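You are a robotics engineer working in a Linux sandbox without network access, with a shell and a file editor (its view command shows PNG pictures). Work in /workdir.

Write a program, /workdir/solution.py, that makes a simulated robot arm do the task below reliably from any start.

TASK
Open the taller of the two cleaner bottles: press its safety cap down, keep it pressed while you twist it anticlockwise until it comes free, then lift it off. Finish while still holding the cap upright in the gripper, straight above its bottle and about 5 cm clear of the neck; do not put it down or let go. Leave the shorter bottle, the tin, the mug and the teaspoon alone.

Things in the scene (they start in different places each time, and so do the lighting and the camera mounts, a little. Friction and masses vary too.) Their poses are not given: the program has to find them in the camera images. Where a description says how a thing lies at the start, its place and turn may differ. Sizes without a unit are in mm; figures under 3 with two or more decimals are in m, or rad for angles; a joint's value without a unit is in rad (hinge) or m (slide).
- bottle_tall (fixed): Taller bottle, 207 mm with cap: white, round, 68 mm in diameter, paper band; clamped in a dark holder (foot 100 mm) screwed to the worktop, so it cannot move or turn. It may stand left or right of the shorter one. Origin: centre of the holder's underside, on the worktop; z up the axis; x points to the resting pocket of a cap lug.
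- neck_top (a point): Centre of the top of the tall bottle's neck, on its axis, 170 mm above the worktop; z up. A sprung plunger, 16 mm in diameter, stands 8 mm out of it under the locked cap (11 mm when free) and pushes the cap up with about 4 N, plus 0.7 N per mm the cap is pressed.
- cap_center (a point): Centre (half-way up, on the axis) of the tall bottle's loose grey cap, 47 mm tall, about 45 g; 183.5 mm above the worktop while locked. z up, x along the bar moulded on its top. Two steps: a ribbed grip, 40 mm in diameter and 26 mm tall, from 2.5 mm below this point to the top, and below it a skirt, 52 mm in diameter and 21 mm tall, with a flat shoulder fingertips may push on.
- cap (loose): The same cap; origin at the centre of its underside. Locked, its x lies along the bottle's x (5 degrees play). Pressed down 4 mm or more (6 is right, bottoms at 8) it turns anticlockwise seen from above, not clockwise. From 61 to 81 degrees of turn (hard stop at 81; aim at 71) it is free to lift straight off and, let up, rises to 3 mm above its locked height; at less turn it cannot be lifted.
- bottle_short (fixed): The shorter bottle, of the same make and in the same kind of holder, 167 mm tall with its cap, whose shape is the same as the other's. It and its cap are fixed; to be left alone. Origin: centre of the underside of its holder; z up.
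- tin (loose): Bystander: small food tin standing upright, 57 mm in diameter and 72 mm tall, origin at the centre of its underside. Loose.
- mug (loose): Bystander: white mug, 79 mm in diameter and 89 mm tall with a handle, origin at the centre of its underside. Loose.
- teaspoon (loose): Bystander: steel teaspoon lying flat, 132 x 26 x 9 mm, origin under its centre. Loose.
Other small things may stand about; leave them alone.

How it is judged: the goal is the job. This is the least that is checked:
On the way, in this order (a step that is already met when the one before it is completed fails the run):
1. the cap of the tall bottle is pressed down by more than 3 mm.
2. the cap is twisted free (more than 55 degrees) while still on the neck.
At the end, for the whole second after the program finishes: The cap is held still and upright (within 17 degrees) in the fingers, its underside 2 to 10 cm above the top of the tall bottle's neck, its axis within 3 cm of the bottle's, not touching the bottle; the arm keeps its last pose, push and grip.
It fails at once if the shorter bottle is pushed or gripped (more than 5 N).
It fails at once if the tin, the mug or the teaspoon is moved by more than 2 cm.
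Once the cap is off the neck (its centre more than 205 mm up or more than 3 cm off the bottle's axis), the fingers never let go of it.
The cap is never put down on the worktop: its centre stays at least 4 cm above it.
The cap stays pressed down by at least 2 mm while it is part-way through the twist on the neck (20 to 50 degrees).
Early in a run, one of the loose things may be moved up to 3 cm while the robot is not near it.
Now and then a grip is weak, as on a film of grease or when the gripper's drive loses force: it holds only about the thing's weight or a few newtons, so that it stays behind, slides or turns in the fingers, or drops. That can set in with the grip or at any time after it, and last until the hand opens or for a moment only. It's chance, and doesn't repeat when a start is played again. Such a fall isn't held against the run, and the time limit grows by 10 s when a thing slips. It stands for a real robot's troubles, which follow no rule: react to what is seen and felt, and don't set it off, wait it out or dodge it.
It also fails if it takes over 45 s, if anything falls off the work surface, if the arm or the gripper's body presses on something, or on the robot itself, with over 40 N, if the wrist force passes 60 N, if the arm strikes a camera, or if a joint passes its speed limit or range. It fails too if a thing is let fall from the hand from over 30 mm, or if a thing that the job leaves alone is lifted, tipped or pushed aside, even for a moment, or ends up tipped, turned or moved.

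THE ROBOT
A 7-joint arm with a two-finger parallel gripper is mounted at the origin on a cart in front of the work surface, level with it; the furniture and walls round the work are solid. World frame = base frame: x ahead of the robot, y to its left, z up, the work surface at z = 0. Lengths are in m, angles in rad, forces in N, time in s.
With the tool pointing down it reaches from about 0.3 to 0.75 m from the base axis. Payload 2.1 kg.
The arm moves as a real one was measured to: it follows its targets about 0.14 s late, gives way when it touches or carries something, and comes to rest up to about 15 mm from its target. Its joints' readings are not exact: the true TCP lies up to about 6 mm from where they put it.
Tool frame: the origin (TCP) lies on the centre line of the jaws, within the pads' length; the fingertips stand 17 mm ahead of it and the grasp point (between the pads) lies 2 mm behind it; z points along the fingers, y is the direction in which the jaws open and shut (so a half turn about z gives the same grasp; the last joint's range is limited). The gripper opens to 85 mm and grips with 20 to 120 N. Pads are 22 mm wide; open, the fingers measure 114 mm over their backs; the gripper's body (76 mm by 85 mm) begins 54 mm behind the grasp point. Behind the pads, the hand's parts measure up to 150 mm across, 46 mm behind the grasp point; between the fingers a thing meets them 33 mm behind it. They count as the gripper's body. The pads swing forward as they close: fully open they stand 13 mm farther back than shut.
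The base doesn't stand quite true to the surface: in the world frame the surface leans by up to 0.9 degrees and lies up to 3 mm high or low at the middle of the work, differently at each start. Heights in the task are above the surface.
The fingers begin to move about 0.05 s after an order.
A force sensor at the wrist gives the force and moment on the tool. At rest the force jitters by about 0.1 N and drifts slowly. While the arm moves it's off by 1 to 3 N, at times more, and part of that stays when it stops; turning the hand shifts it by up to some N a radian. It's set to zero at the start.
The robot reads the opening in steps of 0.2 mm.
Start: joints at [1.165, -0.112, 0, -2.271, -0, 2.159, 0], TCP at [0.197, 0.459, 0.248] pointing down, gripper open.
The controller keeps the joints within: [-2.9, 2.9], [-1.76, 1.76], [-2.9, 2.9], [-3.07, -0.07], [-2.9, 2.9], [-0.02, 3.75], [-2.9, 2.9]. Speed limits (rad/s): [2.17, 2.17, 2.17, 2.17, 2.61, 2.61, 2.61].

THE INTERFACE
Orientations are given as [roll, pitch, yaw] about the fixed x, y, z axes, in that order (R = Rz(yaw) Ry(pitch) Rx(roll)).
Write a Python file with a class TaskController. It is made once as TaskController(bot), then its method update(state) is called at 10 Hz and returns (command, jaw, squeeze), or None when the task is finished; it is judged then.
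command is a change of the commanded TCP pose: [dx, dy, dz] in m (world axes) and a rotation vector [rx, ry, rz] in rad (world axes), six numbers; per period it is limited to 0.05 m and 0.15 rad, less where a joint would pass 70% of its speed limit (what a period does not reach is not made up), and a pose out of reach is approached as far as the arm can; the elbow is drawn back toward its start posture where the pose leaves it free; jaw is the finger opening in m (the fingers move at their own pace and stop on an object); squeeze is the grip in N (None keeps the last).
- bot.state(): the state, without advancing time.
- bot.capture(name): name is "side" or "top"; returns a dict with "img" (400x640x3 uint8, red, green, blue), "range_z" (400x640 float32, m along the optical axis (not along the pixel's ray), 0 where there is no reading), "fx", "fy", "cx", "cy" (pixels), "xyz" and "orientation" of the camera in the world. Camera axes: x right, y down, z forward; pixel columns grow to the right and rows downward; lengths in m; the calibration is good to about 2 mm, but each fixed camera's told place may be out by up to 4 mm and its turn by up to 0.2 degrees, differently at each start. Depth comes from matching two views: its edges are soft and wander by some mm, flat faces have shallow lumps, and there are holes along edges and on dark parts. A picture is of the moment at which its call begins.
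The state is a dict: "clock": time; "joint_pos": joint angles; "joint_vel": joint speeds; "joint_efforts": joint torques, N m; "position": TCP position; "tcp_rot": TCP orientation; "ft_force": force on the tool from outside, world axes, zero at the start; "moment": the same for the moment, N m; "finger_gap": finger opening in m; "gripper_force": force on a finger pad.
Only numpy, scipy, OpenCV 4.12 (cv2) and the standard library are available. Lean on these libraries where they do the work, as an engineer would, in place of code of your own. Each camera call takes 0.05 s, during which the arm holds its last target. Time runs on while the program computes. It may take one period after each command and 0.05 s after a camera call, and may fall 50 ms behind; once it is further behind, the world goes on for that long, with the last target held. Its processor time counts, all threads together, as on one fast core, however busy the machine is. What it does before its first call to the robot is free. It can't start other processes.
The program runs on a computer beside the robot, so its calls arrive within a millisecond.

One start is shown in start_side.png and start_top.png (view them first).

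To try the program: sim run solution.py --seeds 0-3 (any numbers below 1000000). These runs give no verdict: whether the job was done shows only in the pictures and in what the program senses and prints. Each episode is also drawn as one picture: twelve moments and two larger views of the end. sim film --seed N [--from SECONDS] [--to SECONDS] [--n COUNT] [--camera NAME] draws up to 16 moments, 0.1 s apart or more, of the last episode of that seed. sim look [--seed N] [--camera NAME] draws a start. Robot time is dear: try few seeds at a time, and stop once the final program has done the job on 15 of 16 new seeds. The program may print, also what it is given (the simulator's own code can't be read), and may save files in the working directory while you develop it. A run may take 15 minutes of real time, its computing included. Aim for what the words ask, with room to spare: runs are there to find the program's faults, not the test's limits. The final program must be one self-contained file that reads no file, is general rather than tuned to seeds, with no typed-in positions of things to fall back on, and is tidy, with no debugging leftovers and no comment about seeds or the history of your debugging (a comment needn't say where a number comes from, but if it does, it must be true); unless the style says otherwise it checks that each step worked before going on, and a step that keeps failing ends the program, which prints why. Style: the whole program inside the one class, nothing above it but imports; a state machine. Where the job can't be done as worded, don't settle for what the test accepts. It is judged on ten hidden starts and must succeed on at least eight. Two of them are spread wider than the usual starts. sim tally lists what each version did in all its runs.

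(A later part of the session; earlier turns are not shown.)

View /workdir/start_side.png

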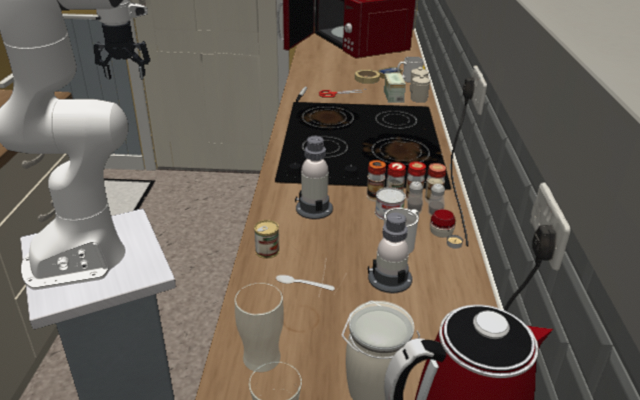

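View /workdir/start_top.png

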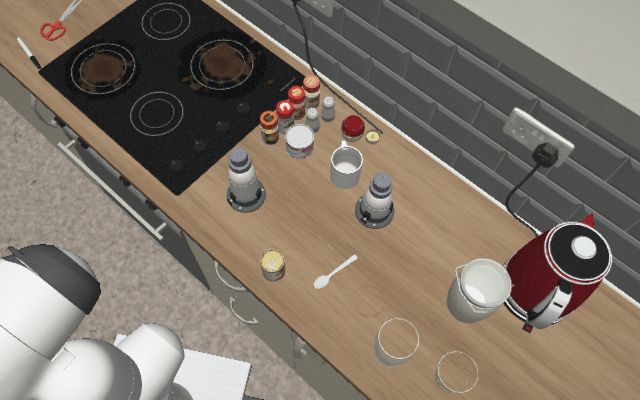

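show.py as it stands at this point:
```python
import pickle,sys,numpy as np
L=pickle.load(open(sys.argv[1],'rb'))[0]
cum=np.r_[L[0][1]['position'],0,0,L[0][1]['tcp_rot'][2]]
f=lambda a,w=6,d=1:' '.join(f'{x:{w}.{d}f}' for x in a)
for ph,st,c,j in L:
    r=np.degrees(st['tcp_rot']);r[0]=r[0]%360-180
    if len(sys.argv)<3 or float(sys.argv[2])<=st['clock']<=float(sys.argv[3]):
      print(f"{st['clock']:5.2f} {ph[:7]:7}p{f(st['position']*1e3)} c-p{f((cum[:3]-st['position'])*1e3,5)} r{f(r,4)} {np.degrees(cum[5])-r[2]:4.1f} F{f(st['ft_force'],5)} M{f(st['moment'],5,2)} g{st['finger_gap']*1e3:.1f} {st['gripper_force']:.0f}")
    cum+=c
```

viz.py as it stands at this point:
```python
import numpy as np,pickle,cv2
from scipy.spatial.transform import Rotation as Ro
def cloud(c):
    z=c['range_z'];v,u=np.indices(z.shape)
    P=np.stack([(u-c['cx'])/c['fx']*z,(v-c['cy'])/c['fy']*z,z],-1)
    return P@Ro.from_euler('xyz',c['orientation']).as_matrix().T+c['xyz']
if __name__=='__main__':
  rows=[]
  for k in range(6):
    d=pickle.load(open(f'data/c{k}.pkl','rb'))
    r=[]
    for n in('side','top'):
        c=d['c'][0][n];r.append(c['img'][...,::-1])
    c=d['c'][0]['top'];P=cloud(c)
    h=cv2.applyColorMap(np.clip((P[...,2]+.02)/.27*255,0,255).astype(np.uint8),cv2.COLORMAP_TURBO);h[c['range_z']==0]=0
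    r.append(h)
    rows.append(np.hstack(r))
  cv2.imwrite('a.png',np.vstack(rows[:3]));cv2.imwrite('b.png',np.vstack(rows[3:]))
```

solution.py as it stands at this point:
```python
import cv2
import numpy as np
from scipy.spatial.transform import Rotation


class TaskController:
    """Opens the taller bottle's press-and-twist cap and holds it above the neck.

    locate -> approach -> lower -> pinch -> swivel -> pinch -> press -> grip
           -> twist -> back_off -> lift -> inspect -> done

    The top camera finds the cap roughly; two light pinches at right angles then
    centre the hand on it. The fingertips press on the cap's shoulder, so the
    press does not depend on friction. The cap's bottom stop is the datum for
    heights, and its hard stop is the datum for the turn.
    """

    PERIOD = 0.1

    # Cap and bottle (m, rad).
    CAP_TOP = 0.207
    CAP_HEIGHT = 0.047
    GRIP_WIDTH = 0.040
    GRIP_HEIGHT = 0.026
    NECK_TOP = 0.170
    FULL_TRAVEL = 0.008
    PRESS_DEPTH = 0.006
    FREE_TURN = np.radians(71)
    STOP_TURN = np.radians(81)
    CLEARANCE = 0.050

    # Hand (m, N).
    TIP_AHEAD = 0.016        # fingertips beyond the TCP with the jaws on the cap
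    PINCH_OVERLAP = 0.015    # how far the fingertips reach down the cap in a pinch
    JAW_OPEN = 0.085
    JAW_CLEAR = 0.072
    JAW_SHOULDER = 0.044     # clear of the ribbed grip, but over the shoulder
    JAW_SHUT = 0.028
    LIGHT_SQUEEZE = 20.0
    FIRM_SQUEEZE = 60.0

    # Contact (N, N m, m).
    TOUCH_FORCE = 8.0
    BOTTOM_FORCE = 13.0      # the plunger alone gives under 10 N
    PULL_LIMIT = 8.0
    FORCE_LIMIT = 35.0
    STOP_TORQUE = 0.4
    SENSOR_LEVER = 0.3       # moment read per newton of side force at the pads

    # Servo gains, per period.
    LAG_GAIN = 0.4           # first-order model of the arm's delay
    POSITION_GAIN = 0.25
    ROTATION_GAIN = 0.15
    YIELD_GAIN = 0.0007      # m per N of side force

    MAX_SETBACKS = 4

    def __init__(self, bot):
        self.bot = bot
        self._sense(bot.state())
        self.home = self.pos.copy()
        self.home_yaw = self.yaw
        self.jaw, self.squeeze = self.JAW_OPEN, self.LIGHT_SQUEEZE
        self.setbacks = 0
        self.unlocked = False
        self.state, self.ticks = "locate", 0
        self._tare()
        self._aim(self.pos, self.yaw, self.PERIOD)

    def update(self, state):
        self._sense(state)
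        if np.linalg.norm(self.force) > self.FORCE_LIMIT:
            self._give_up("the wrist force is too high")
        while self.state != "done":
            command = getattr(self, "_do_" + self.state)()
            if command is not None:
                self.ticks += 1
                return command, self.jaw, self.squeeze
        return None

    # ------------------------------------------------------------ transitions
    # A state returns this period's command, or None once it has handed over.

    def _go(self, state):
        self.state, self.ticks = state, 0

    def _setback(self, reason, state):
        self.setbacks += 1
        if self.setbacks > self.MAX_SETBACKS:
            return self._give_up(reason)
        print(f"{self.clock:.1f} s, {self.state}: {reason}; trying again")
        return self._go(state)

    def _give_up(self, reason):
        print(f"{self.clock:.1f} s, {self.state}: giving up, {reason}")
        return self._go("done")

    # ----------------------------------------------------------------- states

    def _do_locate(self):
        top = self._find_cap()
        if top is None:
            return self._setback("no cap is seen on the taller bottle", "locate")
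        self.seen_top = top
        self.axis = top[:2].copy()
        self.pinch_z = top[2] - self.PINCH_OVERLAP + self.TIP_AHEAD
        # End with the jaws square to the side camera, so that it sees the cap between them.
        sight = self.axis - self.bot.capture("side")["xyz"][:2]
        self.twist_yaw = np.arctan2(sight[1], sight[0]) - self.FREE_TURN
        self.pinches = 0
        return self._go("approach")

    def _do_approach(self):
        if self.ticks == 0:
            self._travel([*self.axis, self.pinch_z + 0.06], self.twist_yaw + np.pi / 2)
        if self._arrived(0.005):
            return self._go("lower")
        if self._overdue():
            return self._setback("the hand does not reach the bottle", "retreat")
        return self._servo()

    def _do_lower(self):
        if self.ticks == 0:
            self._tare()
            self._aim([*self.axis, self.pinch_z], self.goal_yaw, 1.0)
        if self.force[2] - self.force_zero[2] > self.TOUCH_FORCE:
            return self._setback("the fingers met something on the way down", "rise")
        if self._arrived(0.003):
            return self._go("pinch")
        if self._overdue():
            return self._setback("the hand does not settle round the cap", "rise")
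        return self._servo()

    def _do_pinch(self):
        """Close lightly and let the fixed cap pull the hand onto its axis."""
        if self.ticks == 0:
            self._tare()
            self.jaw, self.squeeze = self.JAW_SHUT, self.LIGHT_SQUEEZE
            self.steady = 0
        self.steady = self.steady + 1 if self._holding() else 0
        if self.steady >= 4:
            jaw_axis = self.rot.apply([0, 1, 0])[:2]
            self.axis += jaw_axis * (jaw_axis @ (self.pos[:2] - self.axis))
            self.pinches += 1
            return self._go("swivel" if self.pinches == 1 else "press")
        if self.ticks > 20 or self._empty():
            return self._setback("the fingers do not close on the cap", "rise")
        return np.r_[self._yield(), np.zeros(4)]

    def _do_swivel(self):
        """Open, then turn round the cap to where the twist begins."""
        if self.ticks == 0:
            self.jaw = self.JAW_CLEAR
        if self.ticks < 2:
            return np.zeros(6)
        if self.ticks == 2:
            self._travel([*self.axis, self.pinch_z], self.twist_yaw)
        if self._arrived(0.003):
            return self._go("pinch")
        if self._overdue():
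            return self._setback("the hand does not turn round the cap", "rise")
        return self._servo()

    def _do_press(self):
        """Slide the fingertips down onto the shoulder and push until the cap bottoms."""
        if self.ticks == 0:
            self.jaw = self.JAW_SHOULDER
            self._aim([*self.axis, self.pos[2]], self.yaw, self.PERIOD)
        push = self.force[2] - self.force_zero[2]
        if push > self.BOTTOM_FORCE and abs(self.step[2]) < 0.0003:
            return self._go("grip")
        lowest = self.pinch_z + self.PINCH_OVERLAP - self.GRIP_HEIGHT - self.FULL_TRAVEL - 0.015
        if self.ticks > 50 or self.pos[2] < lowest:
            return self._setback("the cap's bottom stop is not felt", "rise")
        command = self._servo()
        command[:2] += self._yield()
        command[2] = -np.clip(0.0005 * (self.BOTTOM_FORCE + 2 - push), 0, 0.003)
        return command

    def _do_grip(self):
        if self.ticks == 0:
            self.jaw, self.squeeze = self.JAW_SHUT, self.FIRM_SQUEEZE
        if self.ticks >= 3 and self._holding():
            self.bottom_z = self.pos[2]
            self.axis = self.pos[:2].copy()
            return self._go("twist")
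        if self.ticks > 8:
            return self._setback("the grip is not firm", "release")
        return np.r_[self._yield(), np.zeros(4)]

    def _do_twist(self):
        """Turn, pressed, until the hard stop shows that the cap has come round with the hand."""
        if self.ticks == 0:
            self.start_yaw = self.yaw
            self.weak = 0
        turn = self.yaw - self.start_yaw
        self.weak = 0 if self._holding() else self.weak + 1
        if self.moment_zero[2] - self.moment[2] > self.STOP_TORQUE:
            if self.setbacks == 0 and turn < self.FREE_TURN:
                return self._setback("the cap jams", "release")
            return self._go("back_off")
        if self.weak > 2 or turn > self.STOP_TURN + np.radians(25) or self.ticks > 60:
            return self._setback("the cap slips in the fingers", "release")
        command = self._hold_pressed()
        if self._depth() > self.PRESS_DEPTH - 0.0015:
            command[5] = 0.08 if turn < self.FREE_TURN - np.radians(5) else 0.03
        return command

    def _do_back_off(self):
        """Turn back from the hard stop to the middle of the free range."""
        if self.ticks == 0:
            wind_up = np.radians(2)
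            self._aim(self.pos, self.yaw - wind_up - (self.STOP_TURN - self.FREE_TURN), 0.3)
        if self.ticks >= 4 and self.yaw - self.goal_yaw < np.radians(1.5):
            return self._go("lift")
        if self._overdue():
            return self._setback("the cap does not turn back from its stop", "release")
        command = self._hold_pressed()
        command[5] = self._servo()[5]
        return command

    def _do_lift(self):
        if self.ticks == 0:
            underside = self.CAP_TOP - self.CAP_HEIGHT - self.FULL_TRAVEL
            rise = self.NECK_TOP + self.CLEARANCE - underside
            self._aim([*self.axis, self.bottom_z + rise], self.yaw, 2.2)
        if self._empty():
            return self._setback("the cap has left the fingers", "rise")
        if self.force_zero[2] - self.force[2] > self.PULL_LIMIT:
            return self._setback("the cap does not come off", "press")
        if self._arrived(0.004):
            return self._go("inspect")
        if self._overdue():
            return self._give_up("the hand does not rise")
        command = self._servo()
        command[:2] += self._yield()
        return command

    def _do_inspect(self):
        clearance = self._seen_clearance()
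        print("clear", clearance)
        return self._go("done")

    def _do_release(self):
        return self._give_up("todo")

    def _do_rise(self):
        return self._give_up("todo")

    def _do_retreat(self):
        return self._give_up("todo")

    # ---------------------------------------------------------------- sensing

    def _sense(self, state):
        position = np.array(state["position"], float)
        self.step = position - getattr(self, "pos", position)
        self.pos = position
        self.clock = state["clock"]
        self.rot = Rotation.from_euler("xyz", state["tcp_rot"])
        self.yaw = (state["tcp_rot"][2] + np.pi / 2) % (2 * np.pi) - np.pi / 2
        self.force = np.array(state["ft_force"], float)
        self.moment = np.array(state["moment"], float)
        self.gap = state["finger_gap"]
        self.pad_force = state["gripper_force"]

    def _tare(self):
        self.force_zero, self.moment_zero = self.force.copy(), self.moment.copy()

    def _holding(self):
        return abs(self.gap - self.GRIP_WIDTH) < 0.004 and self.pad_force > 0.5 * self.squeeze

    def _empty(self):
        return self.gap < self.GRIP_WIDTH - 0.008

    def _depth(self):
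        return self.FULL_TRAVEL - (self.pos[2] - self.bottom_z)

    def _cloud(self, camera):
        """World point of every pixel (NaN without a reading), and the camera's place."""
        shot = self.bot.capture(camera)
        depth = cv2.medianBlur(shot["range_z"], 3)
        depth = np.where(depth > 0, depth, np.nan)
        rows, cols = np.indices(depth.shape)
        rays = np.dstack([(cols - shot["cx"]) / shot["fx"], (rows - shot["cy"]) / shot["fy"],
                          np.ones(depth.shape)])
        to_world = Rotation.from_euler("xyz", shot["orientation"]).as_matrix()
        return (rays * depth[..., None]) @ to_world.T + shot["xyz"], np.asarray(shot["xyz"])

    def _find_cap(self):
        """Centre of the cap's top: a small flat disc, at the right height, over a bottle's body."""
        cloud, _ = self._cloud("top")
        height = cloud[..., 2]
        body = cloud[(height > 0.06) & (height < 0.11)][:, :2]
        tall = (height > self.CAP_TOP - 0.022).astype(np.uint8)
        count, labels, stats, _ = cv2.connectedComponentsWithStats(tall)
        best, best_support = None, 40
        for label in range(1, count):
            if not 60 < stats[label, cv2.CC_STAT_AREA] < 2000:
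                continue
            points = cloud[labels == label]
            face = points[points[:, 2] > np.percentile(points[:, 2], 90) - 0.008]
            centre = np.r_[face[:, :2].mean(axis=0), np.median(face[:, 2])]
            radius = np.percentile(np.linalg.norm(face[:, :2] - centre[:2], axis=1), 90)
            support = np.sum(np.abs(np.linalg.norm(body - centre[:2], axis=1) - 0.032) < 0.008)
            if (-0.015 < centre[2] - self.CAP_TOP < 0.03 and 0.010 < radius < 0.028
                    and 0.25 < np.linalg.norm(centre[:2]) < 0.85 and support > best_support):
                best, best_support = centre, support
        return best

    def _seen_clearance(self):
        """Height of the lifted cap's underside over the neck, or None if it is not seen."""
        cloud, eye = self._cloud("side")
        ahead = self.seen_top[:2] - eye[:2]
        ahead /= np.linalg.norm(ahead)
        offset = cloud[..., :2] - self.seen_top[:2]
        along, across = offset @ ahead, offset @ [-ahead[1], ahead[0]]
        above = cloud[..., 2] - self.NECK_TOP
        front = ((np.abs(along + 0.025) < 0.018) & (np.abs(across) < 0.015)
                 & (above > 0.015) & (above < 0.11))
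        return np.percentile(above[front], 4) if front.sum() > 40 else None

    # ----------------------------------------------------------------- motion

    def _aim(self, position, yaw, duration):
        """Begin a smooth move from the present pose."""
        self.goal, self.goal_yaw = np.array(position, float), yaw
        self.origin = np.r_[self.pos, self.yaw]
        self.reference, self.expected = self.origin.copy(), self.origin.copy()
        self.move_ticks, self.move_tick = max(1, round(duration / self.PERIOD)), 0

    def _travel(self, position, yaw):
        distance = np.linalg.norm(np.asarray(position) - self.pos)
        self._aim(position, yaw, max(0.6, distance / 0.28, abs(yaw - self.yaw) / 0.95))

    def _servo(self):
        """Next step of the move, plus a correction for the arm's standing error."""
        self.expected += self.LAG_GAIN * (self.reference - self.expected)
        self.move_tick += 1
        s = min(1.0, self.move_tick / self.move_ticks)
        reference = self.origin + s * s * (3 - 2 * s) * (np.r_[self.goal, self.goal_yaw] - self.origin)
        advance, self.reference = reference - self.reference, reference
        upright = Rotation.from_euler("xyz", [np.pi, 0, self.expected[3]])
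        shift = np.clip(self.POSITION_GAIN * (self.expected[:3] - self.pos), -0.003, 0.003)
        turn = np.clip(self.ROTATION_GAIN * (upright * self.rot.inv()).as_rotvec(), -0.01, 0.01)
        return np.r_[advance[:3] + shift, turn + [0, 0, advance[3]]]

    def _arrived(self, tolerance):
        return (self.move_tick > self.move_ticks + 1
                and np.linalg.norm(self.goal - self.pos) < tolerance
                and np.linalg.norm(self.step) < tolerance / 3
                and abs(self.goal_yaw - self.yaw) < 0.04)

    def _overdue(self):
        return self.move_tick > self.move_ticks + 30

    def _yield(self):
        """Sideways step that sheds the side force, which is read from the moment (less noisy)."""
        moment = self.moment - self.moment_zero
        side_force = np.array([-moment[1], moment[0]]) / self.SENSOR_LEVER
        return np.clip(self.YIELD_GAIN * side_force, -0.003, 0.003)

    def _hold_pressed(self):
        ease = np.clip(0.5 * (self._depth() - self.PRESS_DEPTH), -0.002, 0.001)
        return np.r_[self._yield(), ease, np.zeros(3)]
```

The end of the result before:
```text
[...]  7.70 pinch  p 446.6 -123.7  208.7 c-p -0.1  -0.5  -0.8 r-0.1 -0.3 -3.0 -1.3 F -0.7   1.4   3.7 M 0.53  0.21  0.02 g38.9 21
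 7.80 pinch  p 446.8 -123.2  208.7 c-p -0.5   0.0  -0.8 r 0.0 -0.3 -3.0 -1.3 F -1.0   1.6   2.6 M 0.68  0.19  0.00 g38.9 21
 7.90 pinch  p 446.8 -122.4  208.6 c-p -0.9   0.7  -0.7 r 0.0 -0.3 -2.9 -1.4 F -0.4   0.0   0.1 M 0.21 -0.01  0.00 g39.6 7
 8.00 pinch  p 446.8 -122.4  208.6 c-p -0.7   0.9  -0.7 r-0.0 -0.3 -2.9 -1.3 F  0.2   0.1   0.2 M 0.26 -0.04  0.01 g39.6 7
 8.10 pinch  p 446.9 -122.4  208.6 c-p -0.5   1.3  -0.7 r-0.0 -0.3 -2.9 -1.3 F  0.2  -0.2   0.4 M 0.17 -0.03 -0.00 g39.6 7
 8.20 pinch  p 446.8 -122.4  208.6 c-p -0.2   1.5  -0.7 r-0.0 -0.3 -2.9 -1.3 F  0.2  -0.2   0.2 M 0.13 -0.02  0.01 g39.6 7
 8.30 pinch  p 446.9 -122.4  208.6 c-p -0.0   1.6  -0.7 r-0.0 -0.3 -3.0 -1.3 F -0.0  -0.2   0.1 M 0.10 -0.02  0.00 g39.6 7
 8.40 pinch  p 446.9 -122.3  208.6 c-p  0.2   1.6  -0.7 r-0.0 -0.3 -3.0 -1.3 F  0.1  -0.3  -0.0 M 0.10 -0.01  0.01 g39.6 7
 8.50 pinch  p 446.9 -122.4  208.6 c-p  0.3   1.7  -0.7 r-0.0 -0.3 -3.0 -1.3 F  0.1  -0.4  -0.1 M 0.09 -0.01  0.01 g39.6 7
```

```bash
cd /workdir; python3 - <<'E'
s=open('solution.py').read()
def rep(a,b):
    global s
    assert s.count(a)==1,a
    s=s.replace(a,b)
rep("self.steady + 1 if self._holding() else 0","self.steady + 1 if self._on_cap() else 0")
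rep('''    def _holding(self):
        return abs(self.gap - self.GRIP_WIDTH) < 0.004 and self.pad_force > 0.5 * self.squeeze
''','''    def _on_cap(self):
        return abs(self.gap - self.GRIP_WIDTH) < 0.003 and self.pad_force > 0.1

    def _holding(self):
        return self._on_cap() and self.pad_force > 0.5 * self.squeeze
''')
rep('''            self._aim([*self.axis, self.pos[2]], self.yaw, self.PERIOD)
        push = self.force[2] - self.force_zero[2]
        if push > self.BOTTOM_FORCE and abs(self.step[2]) < 0.0003:
''','''            self._travel([*self.axis, self.pos[2]], self.twist_yaw)
        push = self.force[2] - self.force_zero[2]
        if push > self.BOTTOM_FORCE and abs(self.step[2]) < 0.0003 and self._move_ended():
''')
rep('''    def _arrived(self, tolerance):
        return (self.move_tick > self.move_ticks + 1
''','''    def _move_ended(self):
        return self.move_tick > self.move_ticks + 1

    def _arrived(self, tolerance):
        return (self._move_ended()
''')
rep('''    def _do_release(self):
        return self._give_up("todo")
''','''    def _do_release(self):
        """Let the cap up, so that the hand can open wide and start the press afresh."""
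        if self.ticks == 0:
            self.jaw = self.JAW_SHOULDER
            self._aim([*self.axis, self.pinch_z], self.yaw, 0.6)
        if self._arrived(0.006) or self._overdue():
            self.pinches = 1
            return self._go("swivel")
        command = self._servo()
        command[:2] += self._yield()
        return command
''')
open('solution.py','w').write(s)
E
cat solution.py wrap.txt > dev.py; cat >> dev.py <<'E'
    def _do_twist(s):
        if s.ticks and not hasattr(s,'did') and s.yaw-s.start_yaw>.5:
            s.did=1; return s._setback('INJECTED mid-track','release')
        return super()._do_twist()
    def _do_inspect(s):
        if s.ticks==0: print('clear',s._seen_clearance())
        s.jaw=.06
        if s.ticks>15: return s._go('done')
        return np.zeros(6)
E
sim run dev.py --seeds 1-4
```

```text
seed 1: ran (24.05 s)
  peaks (forces smoothed over 0.04 s; joint_speed as a share of its limit): {'wrist_N': 20.52, 'joint_speed': 0.52}
  printed:
    [0.0 approach] [3.5 lower] [4.7 pinch] [5.4 swivel] [7.5 pinch] [8.1 press] [9.5 grip] [9.8 twist] 10.7 s, twist: INJECTED mid-track; trying again
    [10.7 release] [12.1 swivel] [13.1 pinch] [13.7 press] [15.4 grip] [15.7 twist] [16.9 back_off] [18.6 lift] [21.0 inspect] clear 0.04741449142473533
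    [22.6 done]
    /workdir/data/r298349.pkl
seed 2: ran (24.15 s)
  peaks (forces smoothed over 0.04 s; joint_speed as a share of its limit): {'wrist_N': 23.6, 'joint_speed': 0.52}
  printed:
    [0.0 approach] [3.3 lower] [4.5 pinch] [5.2 swivel] [7.3 pinch] [7.9 press] [9.4 grip] [9.7 twist] 10.6 s, twist: INJECTED mid-track; trying again
    [10.6 release] [12.0 swivel] [13.0 pinch] [13.6 press] [15.3 grip] [15.6 twist] [16.9 back_off] [18.7 lift] [21.1 inspect] clear 0.055962766537150696
    [22.8 done]
    /workdir/data/r301923.pkl
seed 3: ran (24.15 s)
  peaks (forces smoothed over 0.04 s; joint_speed as a share of its limit): {'wrist_N': 17.66, 'joint_speed': 0.52}
  printed:
    [0.0 approach] [3.7 lower] [4.9 pinch] [5.6 swivel] [7.7 pinch] [8.3 press] [9.9 grip] [10.2 twist] 11.1 s, twist: INJECTED mid-track; trying again
    [11.1 release] [12.5 swivel] [13.5 pinch] [14.1 press] [15.5 grip] [15.8 twist] [17.0 back_off] [18.7 lift] [21.1 inspect] clear 0.050951404576911594
    [22.8 done]
    /workdir/data/r302308.pkl
seed 4: ran (23.85 s)
  peaks (forces smoothed over 0.04 s; joint_speed as a share of its limit): {'wrist_N': 20.9, 'joint_speed': 0.53}
  printed:
    [0.0 approach] [3.1 lower] [4.7 pinch] [5.4 swivel] [7.5 pinch] [8.1 press] [9.7 grip] [10.0 twist] 10.9 s, twist: INJECTED mid-track; trying again
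    [10.9 release] [12.3 swivel] [13.3 pinch] [13.9 press] [15.2 grip] [15.5 twist] [16.7 back_off] [18.4 lift] [20.8 inspect] clear 0.05255386913536398
    [22.4 done]
    /workdir/data/r297473.pkl
seed 1 drawn, picture: /workdir/pics/film_13_1.png
seed 2 drawn, picture: /workdir/pics/film_13_2.png
seed 3 drawn, picture: /workdir/pics/film_13_3.png
seed 4 drawn, picture: /workdir/pics/film_13_4.png
4 run
```

```bash
cd /workdir; python3 show.py data/r298349.pkl 7.7 21.1;  python3 - <<'E'
from viz import *
o=[]
for f in('298349','301923','302308','297473'):
    L,C=pickle.load(open(f'data/r{f}.pkl','rb'))
    ph,st,cs=C[-1];r=[]
    for n,c in cs.items():
        q=Ro.from_euler('xyz',c['orientation']).inv().apply([*st['position'][:2],.15]-c['xyz']);u=int(q[0]/q[2]*c['fx']+c['cx']);vv=int(q[1]/q[2]*c['fy']+c['cy'])
        r.append(cv2.resize(c['img'][vv-80:vv+80,u-75:u+75,::-1],None,fx=3,fy=3,interpolation=cv2.INTER_CUBIC))
    o.append(np.vstack(r))
cv2.imwrite('a.png',np.hstack(o))
E
```

View /workdir/a.png

```text
 7.70 pinch  p 408.2 -227.5  204.9 c-p  3.6   0.3  -0.6 r-0.1 -0.0 -2.9 -1.4 F -0.8  -0.1   0.1 M 0.07  0.06 -0.01 g51.7 0
 7.80 pinch  p 408.2 -227.5  204.9 c-p  3.5   0.4  -0.7 r-0.1 -0.1 -3.0 -1.4 F -1.7   0.3   4.1 M 0.19  0.17  0.01 g38.9 23
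 7.90 pinch  p 408.3 -227.6  205.0 c-p  3.2   0.7  -0.8 r-0.1 -0.1 -3.0 -1.4 F -1.5   0.2   2.2 M 0.16  0.23  0.01 g38.9 23
 8.00 pinch  p 408.3 -227.6  205.0 c-p  2.8   0.9  -0.8 r-0.1 -0.1 -3.0 -1.4 F -1.5   0.3   2.0 M 0.16  0.23  0.00 g38.9 23
 8.10 press  p 408.3 -227.6  205.0 c-p  2.4   1.1  -0.8 r-0.1 -0.1 -3.0 -1.4 F -1.4   0.2   1.7 M 0.16  0.22  0.01 g38.9 23
 8.20 press  p 408.2 -227.5  204.7 c-p  2.3   1.2  -3.5 r-0.1 -0.0 -3.0 -1.4 F -0.7   0.4  -0.2 M 0.07  0.07  0.00 g43.5 0
 8.30 press  p 408.1 -227.3  203.8 c-p  2.5   0.9  -5.5 r-0.0  0.0 -3.0 -1.6 F -1.2   0.3   0.7 M 0.08  0.07 -0.01 g44.1 0
 8.40 press  p 408.3 -227.2  201.8 c-p  2.7   0.8  -6.6 r 0.0  0.1 -3.2 -1.7 F -0.5   0.0   0.6 M 0.07  0.07  0.00 g44.1 0
 8.50 press  p 408.5 -227.3  198.9 c-p  2.7   0.7  -6.7 r 0.0  0.1 -3.4 -1.7 F -0.7   0.1   0.1 M 0.07  0.06 -0.01 g44.1 0
 8.60 press  p 408.8 -227.3  195.6 c-p  2.7   0.7  -6.4 r 0.0  0.1 -3.6 -1.7 F -1.3   0.8  -0.2 M 0.07  0.06 -0.00 g44.1 0
 8.70 press  p 408.9 -227.4  193.8 c-p  2.6   0.6  -7.6 r 0.0  0.1 -3.8 -1.6 F -2.7   1.0   4.6 M 0.36  0.55  0.02 g44.1 2
 8.80 press  p 409.0 -227.3  193.6 c-p  1.5   1.2 -10.4 r 0.0  0.1 -3.9 -1.6 F -2.7   1.0   5.3 M 0.38  0.57  0.02 g44.1 3
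 8.90 press  p 409.0 -227.3  192.8 c-p  0.2   1.8 -12.5 r 0.0 -0.1 -3.9 -1.5 F -2.7   0.7   5.9 M 0.33  0.52  0.02 g44.1 3
 9.00 press  p 408.9 -227.3  191.4 c-p -0.7   2.2 -14.1 r-0.1 -0.2 -3.9 -1.5 F -2.3   0.6   6.8 M 0.31  0.46  0.03 g44.1 3
 9.10 press  p 408.8 -227.2  190.0 c-p -1.4   2.6 -15.8 r-0.2 -0.4 -3.9 -1.5 F -2.2   0.5   7.8 M 0.29  0.43  0.04 g44.1 4
 9.20 press  p 408.7 -227.2  188.8 c-p -2.1   3.0 -17.5 r-0.2 -0.6 -3.9 -1.5 F -1.9   0.7   9.1 M 0.27  0.41  0.03 g44.1 4
 9.30 press  p 408.6 -227.2  187.7 c-p -2.6   3.3 -19.5 r-0.3 -0.7 -4.0 -1.5 F -1.8   0.9   9.7 M 0.25  0.37  0.05 g44.1 5
 9.40 press  p 408.6 -227.2  187.1 c-p -3.2   3.6 -21.7 r-0.3 -0.8 -4.0 -1.5 F -3.6   1.4  14.0 M 0.51  0.84  0.04 g44.1 7
 9.50 grip   p 408.6 -227.2  187.1 c-p -4.9   4.5 -22.3 r-0.3 -0.8 -4.0 -1.5 F -3.3   1.4  14.4 M 0.50  0.75  0.04 g44.1 7
 9.60 grip   p 409.6 -227.0  187.9 c-p -7.5   5.4 -23.1 r-0.3 -1.1 -4.1 -1.4 F -2.7   1.7  15.5 M 0.53  0.59 -0.09 g38.5 54
 9.70 grip   p 409.8 -227.1  187.9 c-p -8.9   6.5 -23.2 r-0.3 -1.1 -4.1 -1.4 F -2.6   1.1  16.7 M 0.46  0.54  0.02 g38.5 62
 9.80 twist  p 409.8 -227.1  187.9 c-p-10.0   7.4 -23.2 r-0.3 -1.1 -4.1 -1.4 F -2.9   0.7  16.7 M 0.32  0.58  0.01 g38.5 62
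 9.90 twist  p 409.8 -227.1  187.9 c-p-11.2   7.9 -22.2 r-0.3 -1.1 -3.9  3.0 F -2.6  -0.4  16.1 M 0.07  0.49 -0.05 g38.5 62
10.00 twist  p 410.1 -227.0  188.0 c-p-12.4   7.8 -21.2 r-0.4 -1.1 -1.7  5.4 F -0.6   0.5  14.6 M 0.17  0.12 -0.04 g38.5 62
10.10 twist  p 410.3 -226.9  188.0 c-p-12.8   7.9 -20.2 r-0.5 -1.1  2.0  6.3 F  0.6   0.5  13.9 M 0.24 -0.09 -0.04 g38.5 62
10.20 twist  p 410.3 -226.8  188.0 c-p-12.5   8.2 -19.3 r-0.6 -1.1  6.2  6.7 F  0.2   0.8  15.3 M 0.27 -0.18 -0.03 g38.5 62
10.30 twist  p 410.4 -226.8  188.0 c-p-11.9   8.6 -18.3 r-0.7 -1.1 10.6  6.8 F  1.5  -0.3  14.6 M 0.26 -0.22 -0.03 g38.5 62
10.40 twist  p 410.4 -226.7  188.1 c-p-11.3   9.0 -17.4 r-0.8 -1.0 15.1  6.9 F  0.6   0.4  13.8 M 0.24 -0.19 -0.03 g38.5 62
10.50 twist  p 410.5 -226.6  188.1 c-p-10.8   9.2 -16.5 r-0.8 -0.9 19.6  7.0 F  0.6  -0.2  13.4 M 0.12 -0.14 -0.02 g38.5 61
10.60 twist  p 410.7 -226.3  188.1 c-p-10.5   9.0 -15.6 r-0.9 -0.9 24.2  7.0 F  1.0  -0.3  13.2 M 0.06 -0.08 -0.02 g38.5 62
10.70 releasep 410.8 -226.1  188.2 c-p-10.4   8.8 -14.8 r-1.0 -0.8 28.7  7.1 F -1.4  -1.0  13.9 M-0.07  0.26 -0.05 g38.5 62
10.80 releasep 410.6 -226.0  188.0 c-p-10.7   8.2 -13.3 r-1.0 -0.7 32.5  3.3 F -0.4   0.1   8.4 M-0.15 -0.13  0.00 g43.3 4
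10.90 releasep 410.4 -225.8  187.8 c-p-10.1   7.3  -9.8 r-1.0 -0.7 34.0  1.2 F  0.1  -0.8   9.0 M-0.23 -0.04 -0.01 g43.9 4
11.00 releasep 410.3 -225.8  187.8 c-p-10.0   6.2  -5.1 r-1.0 -0.7 34.3  0.4 F  0.6  -1.7   8.2 M-0.36 -0.24 -0.01 g43.9 4
11.10 releasep 410.4 -225.8  188.7 c-p -9.5   4.8  -0.6 r-0.9 -0.6 34.3 -0.2 F  0.7  -0.9   7.5 M-0.20 -0.31 -0.01 g43.9 4
11.20 releasep 410.5 -225.9  190.9 c-p -9.0   3.9   2.1 r-0.6 -0.4 34.3 -0.8 F  1.5  -0.3   5.3 M-0.08 -0.46 -0.01 g43.9 2
11.30 releasep 408.9 -225.1  191.7 c-p -6.4   2.5   4.7 r-0.0 -0.2 34.3 -1.4 F  1.7  -1.9  -0.9 M-0.46 -0.54  0.01 g44.1 1
11.40 releasep 408.6 -225.0  192.1 c-p -4.3   0.6   6.7 r 0.1 -0.1 34.2 -1.8 F  2.8  -1.9  -2.3 M-0.42 -0.72  0.03 g44.1 1
11.50 releasep 408.3 -224.9  192.9 c-p -1.9  -1.1   8.7 r 0.3  0.0 33.8 -2.0 F  1.9  -1.8  -2.9 M-0.39 -0.58  0.02 g44.1 1
11.60 releasep 408.1 -225.4  194.5 c-p  0.2  -2.2   9.8 r 0.5  0.1 33.2 -2.0 F -0.2  -0.5  -1.2 M-0.14 -0.17  0.00 g44.1 0
11.70 releasep 408.3 -226.3  197.1 c-p  0.9  -2.3   9.7 r 0.7  0.2 32.7 -2.1 F -0.8  -0.2  -0.8 M 0.02  0.03 -0.00 g44.1 0
11.80 releasep 409.2 -227.3  199.9 c-p  0.5  -1.6   8.9 r 0.8  0.3 32.1 -2.0 F -0.3   0.2   0.0 M 0.01  0.02  0.00 g44.1 0
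11.90 releasep 410.2 -228.3  202.0 c-p -0.3  -0.7   8.0 r 0.7  0.3 31.5 -2.0 F -0.5   0.3   0.7 M 0.01  0.01 -0.00 g44.1 0
12.00 releasep 411.0 -229.0  203.2 c-p -1.0   0.1   7.5 r 0.7  0.2 31.0 -1.9 F -0.1  -0.4  -0.5 M 0.09  0.05  0.00 g44.1 0
12.10 swivel p 410.9 -229.0  203.3 c-p -1.2   0.6   7.9 r 0.7  0.3 30.5 -1.8 F -0.6   0.3  -0.4 M 0.06  0.14  0.01 g44.1 0
12.20 swivel p 410.9 -229.1  203.3 c-p -1.1   0.7   7.9 r 0.7  0.3 30.2 -1.4 F -0.4   0.1  -0.0 M 0.02  0.02  0.00 g49.8 0
12.30 swivel p 410.9 -229.1  203.4 c-p -1.2   0.7   7.9 r 0.7  0.3 30.1 -1.3 F -0.4   0.2   0.1 M 0.02  0.01  0.00 g64.4 0
12.40 swivel p 410.8 -229.3  203.4 c-p -1.2   1.0   8.0 r 0.7  0.3 29.6 -3.3 F -0.3  -0.4   0.3 M 0.02  0.02  0.01 g72.0 0
12.50 swivel p 410.7 -229.5  203.4 c-p -1.2   1.7   8.4 r 0.7  0.3 27.3 -7.4 F -1.1   0.1   0.8 M 0.03  0.03  0.03 g72.0 0
12.60 swivel p 410.7 -229.5  203.4 c-p -1.5   2.3   8.8 r 0.6  0.4 22.3 -10.8 F -0.6   0.5   0.5 M 0.03  0.04  0.02 g72.0 0
12.70 swivel p 410.9 -229.1  203.4 c-p -2.0   2.7   9.4 r 0.5  0.5 15.3 -12.2 F -1.1  -0.2   1.7 M 0.03  0.04  0.01 g72.0 0
12.80 swivel p 411.2 -228.7  203.6 c-p -2.7   2.8   9.7 r 0.4  0.6  7.7 -11.1 F -0.5  -0.3   0.1 M 0.06  0.03 -0.01 g72.0 0
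12.90 swivel p 411.6 -228.3  204.3 c-p -3.4   2.8   9.4 r 0.2  0.6  1.5 -7.4 F  0.7   0.4   0.2 M 0.06  0.05 -0.03 g72.0 0
13.00 swivel p 411.9 -228.4  205.2 c-p -4.1   3.1   8.6 r 0.1  0.5 -2.1 -3.5 F -0.8  -0.6   0.4 M 0.07  0.04 -0.03 g72.0 0
13.10 pinch  p 411.9 -228.8  206.0 c-p -4.6   3.8   7.7 r-0.0  0.4 -3.4 -1.9 F -1.1   0.4   0.0 M 0.07  0.06 -0.01 g72.0 0
13.20 pinch  p 411.8 -229.3  206.6 c-p -4.5   4.3   7.1 r-0.0  0.4 -3.7 -1.6 F -1.0  -0.1   0.2 M 0.07  0.06 -0.01 g66.2 0
13.30 pinch  p 411.8 -229.5  206.9 c-p -4.4   4.5   6.9 r-0.0  0.4 -3.8 -1.5 F -0.9   0.3   0.2 M 0.07  0.05 -0.00 g51.7 0
13.40 pinch  p 412.4 -228.7  207.5 c-p -5.1   3.7   6.3 r 0.1  0.2 -3.9 -1.4 F -1.9  -1.7  -2.3 M-0.50  0.46  0.01 g38.9 21
13.50 pinch  p 412.1 -228.8  207.4 c-p -5.7   2.4   6.3 r 0.1  0.2 -3.9 -1.3 F -0.0   0.6  -0.1 M 0.26 -0.19  0.01 g38.9 21
13.60 pinch  p 412.1 -228.8  207.4 c-p -5.1   2.9   6.3 r 0.1  0.2 -3.9 -1.3 F  0.1   0.7  -0.1 M 0.25 -0.19  0.01 g38.9 21
13.70 press  p 412.1 -228.8  207.4 c-p -4.6   3.3   6.3 r 0.1  0.2 -3.9 -1.3 F  0.0   0.7  -0.4 M 0.24 -0.18  0.02 g38.9 21
13.80 press  p 411.8 -228.6  207.2 c-p -3.9   3.6   3.6 r 0.1  0.3 -3.9 -1.3 F -0.7  -0.2  -0.0 M 0.04  0.05 -0.00 g43.5 0
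13.90 press  p 411.3 -228.4  206.6 c-p -3.8   3.2   1.1 r 0.1  0.3 -3.9 -1.4 F -0.6   0.0   0.1 M 0.07  0.04 -0.01 g44.1 0
14.00 press  p 410.3 -227.8  205.4 c-p -3.2   2.6  -0.6 r 0.2  0.4 -3.9 -1.4 F -0.7  -0.2   0.2 M 0.07  0.06 -0.00 g44.1 0
14.10 press  p 409.4 -227.3  203.5 c-p -2.6   1.9  -1.7 r 0.2  0.4 -3.9 -1.4 F -0.9   0.2   0.4 M 0.07  0.05 -0.01 g44.1 0
14.20 press  p 408.6 -226.8  201.2 c-p -1.8   1.1  -2.4 r 0.1  0.4 -3.9 -1.4 F -0.5   0.0   0.8 M 0.07  0.06 -0.00 g44.1 0
14.30 press  p 408.0 -226.6  199.0 c-p -0.9   0.4  -3.2 r 0.1  0.2 -3.9 -1.4 F -0.7  -0.3   0.5 M-0.02  0.04 -0.01 g44.1 0
14.40 press  p 407.5 -226.6  197.1 c-p  0.2  -0.3  -4.4 r-0.0  0.1 -4.0 -1.4 F -0.9  -0.1   0.6 M 0.01  0.05 -0.01 g44.1 0
14.50 press  p 407.1 -226.6  195.4 c-p  1.2  -0.9  -5.6 r-0.1 -0.1 -4.0 -1.4 F -1.3   0.5  -0.3 M 0.05  0.07 -0.00 g44.1 0
14.60 press  p 407.0 -226.7  193.2 c-p  2.0  -1.4  -6.5 r-0.1 -0.1 -4.0 -1.4 F -0.6   0.4   0.1 M 0.07  0.07 -0.00 g44.1 0
14.70 press  p 407.2 -226.8  190.7 c-p  2.5  -1.7  -7.0 r-0.1 -0.1 -4.0 -1.4 F -2.1   1.2   6.0 M 0.39  0.57 -0.01 g44.1 3
14.80 press  p 407.6 -227.1  190.7 c-p  1.5  -1.2  -9.9 r-0.1 -0.2 -4.0 -1.4 F -2.5   1.2   6.4 M 0.38  0.56 -0.01 g44.1 3
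14.90 press  p 407.9 -227.2  190.7 c-p  0.5  -0.7 -13.0 r-0.2 -0.3 -4.0 -1.4 F -2.7   1.4   6.7 M 0.44  0.59 -0.00 g44.1 3
15.00 press  p 407.8 -227.2  190.2 c-p -0.2  -0.2 -15.4 r-0.2 -0.4 -4.0 -1.4 F -2.5   0.8   7.6 M 0.39  0.57 -0.01 g44.1 4
15.10 press  p 407.8 -227.1  189.0 c-p -0.9   0.2 -17.3 r-0.3 -0.5 -4.0 -1.4 F -2.8   0.3   8.3 M 0.31  0.56 -0.01 g44.1 4
15.20 press  p 407.7 -227.1  187.5 c-p -1.5   0.4 -18.8 r-0.3 -0.6 -4.0 -1.4 F -2.7   0.6   8.7 M 0.32  0.56 -0.01 g44.1 4
15.30 press  p 407.7 -227.2  186.9 c-p -2.2   0.6 -21.2 r-0.3 -0.6 -4.0 -1.4 F -4.4   2.1  14.1 M 0.68  0.97  0.01 g44.1 7
15.40 grip   p 407.7 -227.2  186.9 c-p -3.8   1.7 -21.7 r-0.3 -0.6 -4.0 -1.4 F -4.0   2.1  14.3 M 0.68  0.96  0.01 g44.1 7
15.50 grip   p 408.6 -228.2  187.8 c-p -6.9   4.1 -22.5 r-0.4 -0.9 -4.1 -1.3 F -5.4   4.4  22.7 M 1.71  1.47 -0.04 g38.7 56
15.60 grip   p 408.6 -228.1  187.9 c-p -9.8   7.0 -22.6 r-0.4 -0.9 -4.1 -1.2 F -3.9   1.5  17.5 M 0.64  0.93  0.00 g38.5 63
15.70 twist  p 408.5 -228.0  187.9 c-p-11.8   8.3 -22.6 r-0.4 -0.9 -4.1 -1.2 F -2.8   0.8  17.2 M 0.49  0.64 -0.00 g38.5 63
15.80 twist  p 408.5 -228.0  187.9 c-p-13.1   9.3 -21.6 r-0.5 -1.0 -4.0  3.2 F -1.5   1.2  16.1 M 0.51  0.29 -0.08 g38.5 63
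15.90 twist  p 408.4 -227.9  187.9 c-p-13.6  10.2 -20.7 r-0.5 -1.1 -1.7  5.5 F -0.6   0.7  14.8 M 0.35  0.03 -0.05 g38.5 62
16.00 twist  p 408.4 -227.8  188.0 c-p-13.5  10.7 -19.8 r-0.7 -1.1  2.0  6.4 F -0.1  -0.8  14.9 M 0.12 -0.03 -0.05 g38.5 62
16.10 twist  p 408.4 -227.5  188.0 c-p-13.4  10.6 -18.8 r-0.8 -1.1  6.2  6.7 F -1.5  -0.8  13.9 M 0.06  0.08 -0.04 g38.5 62
16.20 twist  p 408.5 -227.3  188.1 c-p-13.5  10.4 -17.9 r-0.8 -1.0 10.6  6.9 F -2.1  -0.0  14.3 M-0.00  0.24 -0.05 g38.5 62
16.30 twist  p 408.3 -227.2  188.1 c-p-13.8  10.2 -17.1 r-0.9 -1.0 15.1  7.0 F -0.9   0.4  13.6 M-0.00  0.13 -0.05 g38.5 62
16.40 twist  p 408.2 -227.3  188.1 c-p-13.8  10.1 -16.2 r-1.0 -0.9 19.7  7.0 F -0.9  -0.2  13.2 M-0.06  0.16 -0.06 g38.5 62
16.50 twist  p 408.1 -227.5  188.2 c-p-13.9   9.9 -15.4 r-1.0 -0.9 24.2  7.1 F -0.8  -1.0  12.4 M-0.12  0.05 -0.05 g38.5 62
16.60 twist  p 408.0 -227.7  188.2 c-p-13.8   9.7 -14.6 r-1.1 -0.8 28.8  7.1 F -0.5  -0.7  11.8 M-0.11  0.02 -0.05 g38.5 62
16.70 twist  p 407.8 -227.9  188.3 c-p-13.6   9.5 -13.8 r-1.1 -0.8 33.3  7.2 F -1.1  -0.9  12.1 M-0.27  0.33 -0.12 g38.5 63
16.80 twist  p 407.2 -228.8  188.3 c-p-13.6   9.6 -13.0 r-1.1 -0.7 37.7  7.3 F -1.4  -0.8  11.9 M-0.20  0.42 -0.14 g38.5 63
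16.90 back_ofp 406.8 -229.3  188.3 c-p-14.0   9.6 -12.3 r-1.2 -0.7 41.8  7.8 F  1.6  -1.9   9.9 M-0.39 -0.29 -0.98 g38.5 63
17.00 back_ofp 406.7 -229.5  188.3 c-p-13.1   8.7 -11.5 r-1.2 -0.7 43.6  2.9 F  3.0  -1.5   9.3 M-0.31 -0.88 -1.33 g38.5 63
17.10 back_ofp 406.7 -229.5  188.3 c-p-10.9   7.8 -10.7 r-1.2 -0.7 43.2 -2.9 F  2.0  -0.6   9.9 M-0.08 -0.64 -0.77 g38.5 63
17.20 back_ofp 406.7 -229.5  188.4 c-p -9.3   7.5 -10.0 r-1.2 -0.7 41.0 -4.4 F  0.1   0.8  10.1 M 0.23 -0.10 -0.16 g38.5 64
17.30 back_ofp 406.7 -229.5  188.4 c-p -8.9   7.8  -9.2 r-1.1 -0.8 38.9 -2.9 F -0.3   0.8  10.4 M 0.36  0.05 -0.03 g38.5 64
17.40 back_ofp 406.6 -229.5  188.4 c-p -8.9   8.5  -8.5 r-1.1 -0.8 37.7 -2.3 F -0.5   0.1   9.9 M 0.22  0.06  0.01 g38.5 64
17.50 back_ofp 406.6 -229.4  188.4 c-p -8.8   8.8  -7.8 r-1.1 -0.8 36.9 -2.0 F -0.3   0.2   9.4 M 0.10  0.06  0.02 g38.5 64
17.60 back_ofp 406.6 -229.4  188.4 c-p -8.8   8.8  -7.1 r-1.1 -0.8 36.3 -2.0 F -0.4  -0.2   9.2 M 0.02  0.03  0.01 g38.5 64
17.70 back_ofp 406.6 -229.3  188.5 c-p -8.7   8.6  -6.4 r-1.0 -0.8 35.7 -1.9 F -0.1   0.1   8.4 M-0.02  0.02  0.01 g38.5 63
17.80 back_ofp 406.5 -229.2  188.5 c-p -8.6   8.3  -5.7 r-1.0 -0.8 35.1 -1.9 F -0.5  -0.3   8.6 M-0.06  0.02  0.01 g38.5 63
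17.90 back_ofp 406.5 -229.1  188.8 c-p -8.5   7.9  -5.3 r-1.0 -0.8 34.5 -1.9 F -0.0  -0.2   8.4 M-0.06 -0.00  0.00 g38.5 63
18.00 back_ofp 406.5 -229.1  189.1 c-p -8.3   7.6  -5.1 r-1.0 -0.8 34.0 -1.9 F -0.3  -0.4   8.4 M-0.06 -0.01  0.00 g38.5 63
18.10 back_ofp 406.4 -229.0  189.4 c-p -8.1   7.2  -4.9 r-1.0 -0.9 33.4 -2.0 F  0.1  -0.5   8.1 M-0.07 -0.02  0.01 g38.5 63
18.20 back_ofp 406.4 -228.9  189.5 c-p -7.9   6.8  -4.8 r-1.0 -0.9 32.8 -1.9 F  0.0  -0.6   8.2 M-0.07 -0.01 -0.00 g38.5 63
18.30 back_ofp 406.4 -228.8  189.5 c-p -7.7   6.4  -4.7 r-1.0 -0.9 32.3 -1.9 F -0.1  -0.4   7.9 M-0.07 -0.00  0.00 g38.5 63
18.40 back_ofp 406.4 -228.8  189.6 c-p -7.6   6.1  -4.5 r-1.0 -0.9 31.9 -1.8 F -0.0  -0.6   7.9 M-0.06  0.02  0.00 g38.5 63
18.50 back_ofp 406.3 -228.8  189.6 c-p -7.5   5.7  -4.4 r-0.9 -0.9 31.5 -1.7 F -0.6  -0.3   8.1 M-0.00  0.02  0.00 g38.5 63
18.60 lift   p 406.4 -228.7  189.7 c-p -7.4   5.5  -4.4 r-0.9 -0.9 31.2 -1.6 F -0.7  -0.2   7.8 M 0.01  0.03  0.00 g38.5 63
18.70 lift   p 406.3 -228.7  189.9 c-p -7.3   5.4  -4.1 r-0.9 -0.8 30.9 -1.4 F -0.1  -0.5   7.7 M-0.04 -0.01 -0.00 g38.5 63
18.80 lift   p 406.4 -228.7  190.3 c-p -7.1   5.1  -3.4 r-0.8 -0.8 30.8 -1.3 F -0.0  -0.6   7.2 M-0.08 -0.06  0.00 g38.5 63
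18.90 lift   p 406.4 -228.7  191.2 c-p -6.8   4.8  -2.4 r-0.7 -0.7 30.8 -1.2 F  0.2  -0.9   7.0 M-0.10 -0.12 -0.00 g38.3 63
19.00 lift   p 406.5 -228.7  192.3 c-p -6.4   4.4  -1.1 r-0.6 -0.6 30.8 -1.1 F  0.2  -0.7   5.6 M-0.12 -0.16  0.00 g38.3 63
19.10 lift   p 406.6 -228.7  193.7 c-p -5.9   4.0   0.7 r-0.4 -0.5 30.8 -1.1 F  0.4  -0.6   4.6 M-0.14 -0.20 -0.00 g38.3 63
19.20 lift   p 406.7 -228.7  195.3 c-p -5.3   3.6   2.8 r-0.2 -0.4 30.8 -1.0 F  0.2  -1.0   3.8 M-0.15 -0.21 -0.00 g38.3 64
19.30 lift   p 406.7 -228.6  197.0 c-p -4.6   3.1   5.5 r 0.0 -0.3 30.8 -1.0 F  0.3  -0.9   2.2 M-0.12 -0.16 -0.01 g38.3 64
19.40 lift   p 406.7 -228.5  198.8 c-p -4.0   2.6   8.8 r 0.3 -0.1 30.8 -1.0 F  0.8  -1.3   0.9 M-0.19 -0.21 -0.01 g38.3 64
19.50 lift   p 406.8 -228.5  200.6 c-p -3.3   2.0  12.6 r 0.5 -0.0 30.8 -0.9 F  0.8  -1.0  -1.0 M-0.28 -0.35 -0.00 g38.3 64
19.60 lift   p 407.1 -228.6  202.9 c-p -2.5   1.3  16.7 r 0.7  0.1 30.9 -0.9 F -0.1  -0.8  -0.7 M-0.12 -0.13 -0.00 g38.3 64
19.70 lift   p 407.6 -228.6  206.5 c-p -2.4   0.9  19.9 r 1.0  0.3 30.9 -0.9 F -1.0  -0.8  -0.6 M-0.00  0.02  0.00 g38.3 64
19.80 lift   p 408.4 -228.7  211.9 c-p -3.0   1.0  21.5 r 1.1  0.4 30.9 -0.9 F  0.6  -0.9  -0.9 M 0.00  0.01  0.01 g38.3 64
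19.90 lift   p 409.2 -228.9  218.7 c-p -3.8   1.1  21.4 r 1.1  0.3 31.0 -0.9 F -0.5   0.1  -0.9 M 0.00  0.00 -0.00 g38.3 64
20.00 lift   p 409.7 -229.0  226.0 c-p -4.4   1.2  19.9 r 0.9  0.2 31.0 -0.8 F -0.6  -0.2  -0.6 M 0.01  0.01  0.01 g38.3 64
20.10 lift   p 409.7 -228.8  232.9 c-p -4.7   1.2  18.0 r 0.8  0.1 31.0 -0.8 F -0.7   0.4  -1.1 M 0.01  0.01  0.00 g38.3 64
20.20 lift   p 409.4 -228.6  238.8 c-p -4.7   1.0  16.0 r 0.6  0.0 31.0 -0.8 F -0.5   0.7   0.1 M 0.02  0.03  0.01 g38.3 64
20.30 lift   p 409.1 -228.3  243.4 c-p -4.5   0.7  14.5 r 0.5 -0.1 31.0 -0.8 F -0.6  -0.1  -0.9 M 0.02  0.04 -0.00 g38.3 64
20.40 lift   p 408.8 -228.0  246.9 c-p -4.3   0.4  13.5 r 0.4 -0.1 31.0 -0.8 F -0.7  -0.3  -0.8 M 0.02  0.04  0.00 g38.3 64
20.50 lift   p 408.6 -227.9  249.5 c-p -4.2   0.1  12.8 r 0.3 -0.2 31.0 -0.8 F -0.3   0.1  -0.7 M 0.02  0.04 -0.00 g38.3 64
20.60 lift   p 408.6 -227.8  251.4 c-p -4.2  -0.1  12.4 r 0.3 -0.2 31.0 -0.8 F -0.8  -0.2  -0.7 M 0.02  0.04  0.00 g38.3 64
20.70 lift   p 408.7 -227.8  252.8 c-p -4.3  -0.2  11.9 r 0.3 -0.2 31.0 -0.8 F -0.2  -0.1  -0.2 M 0.03  0.04  0.00 g38.3 64
20.80 lift   p 408.8 -227.9  253.8 c-p -4.5  -0.3  11.2 r 0.2 -0.2 31.0 -0.7 F -0.5  -0.4  -0.7 M 0.03  0.04 -0.00 g38.3 64
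20.90 lift   p 409.0 -228.0  254.3 c-p -4.6  -0.3  10.8 r 0.2 -0.2 31.0 -0.7 F -0.5  -0.6  -0.8 M 0.02  0.04 -0.00 g38.3 64
21.00 inspectp 409.0 -228.0  254.4 c-p -4.8  -0.4  10.8 r 0.2 -0.2 31.0 -0.7 F -0.5  -0.2  -0.6 M 0.02  0.03  0.00 g38.3 64
```

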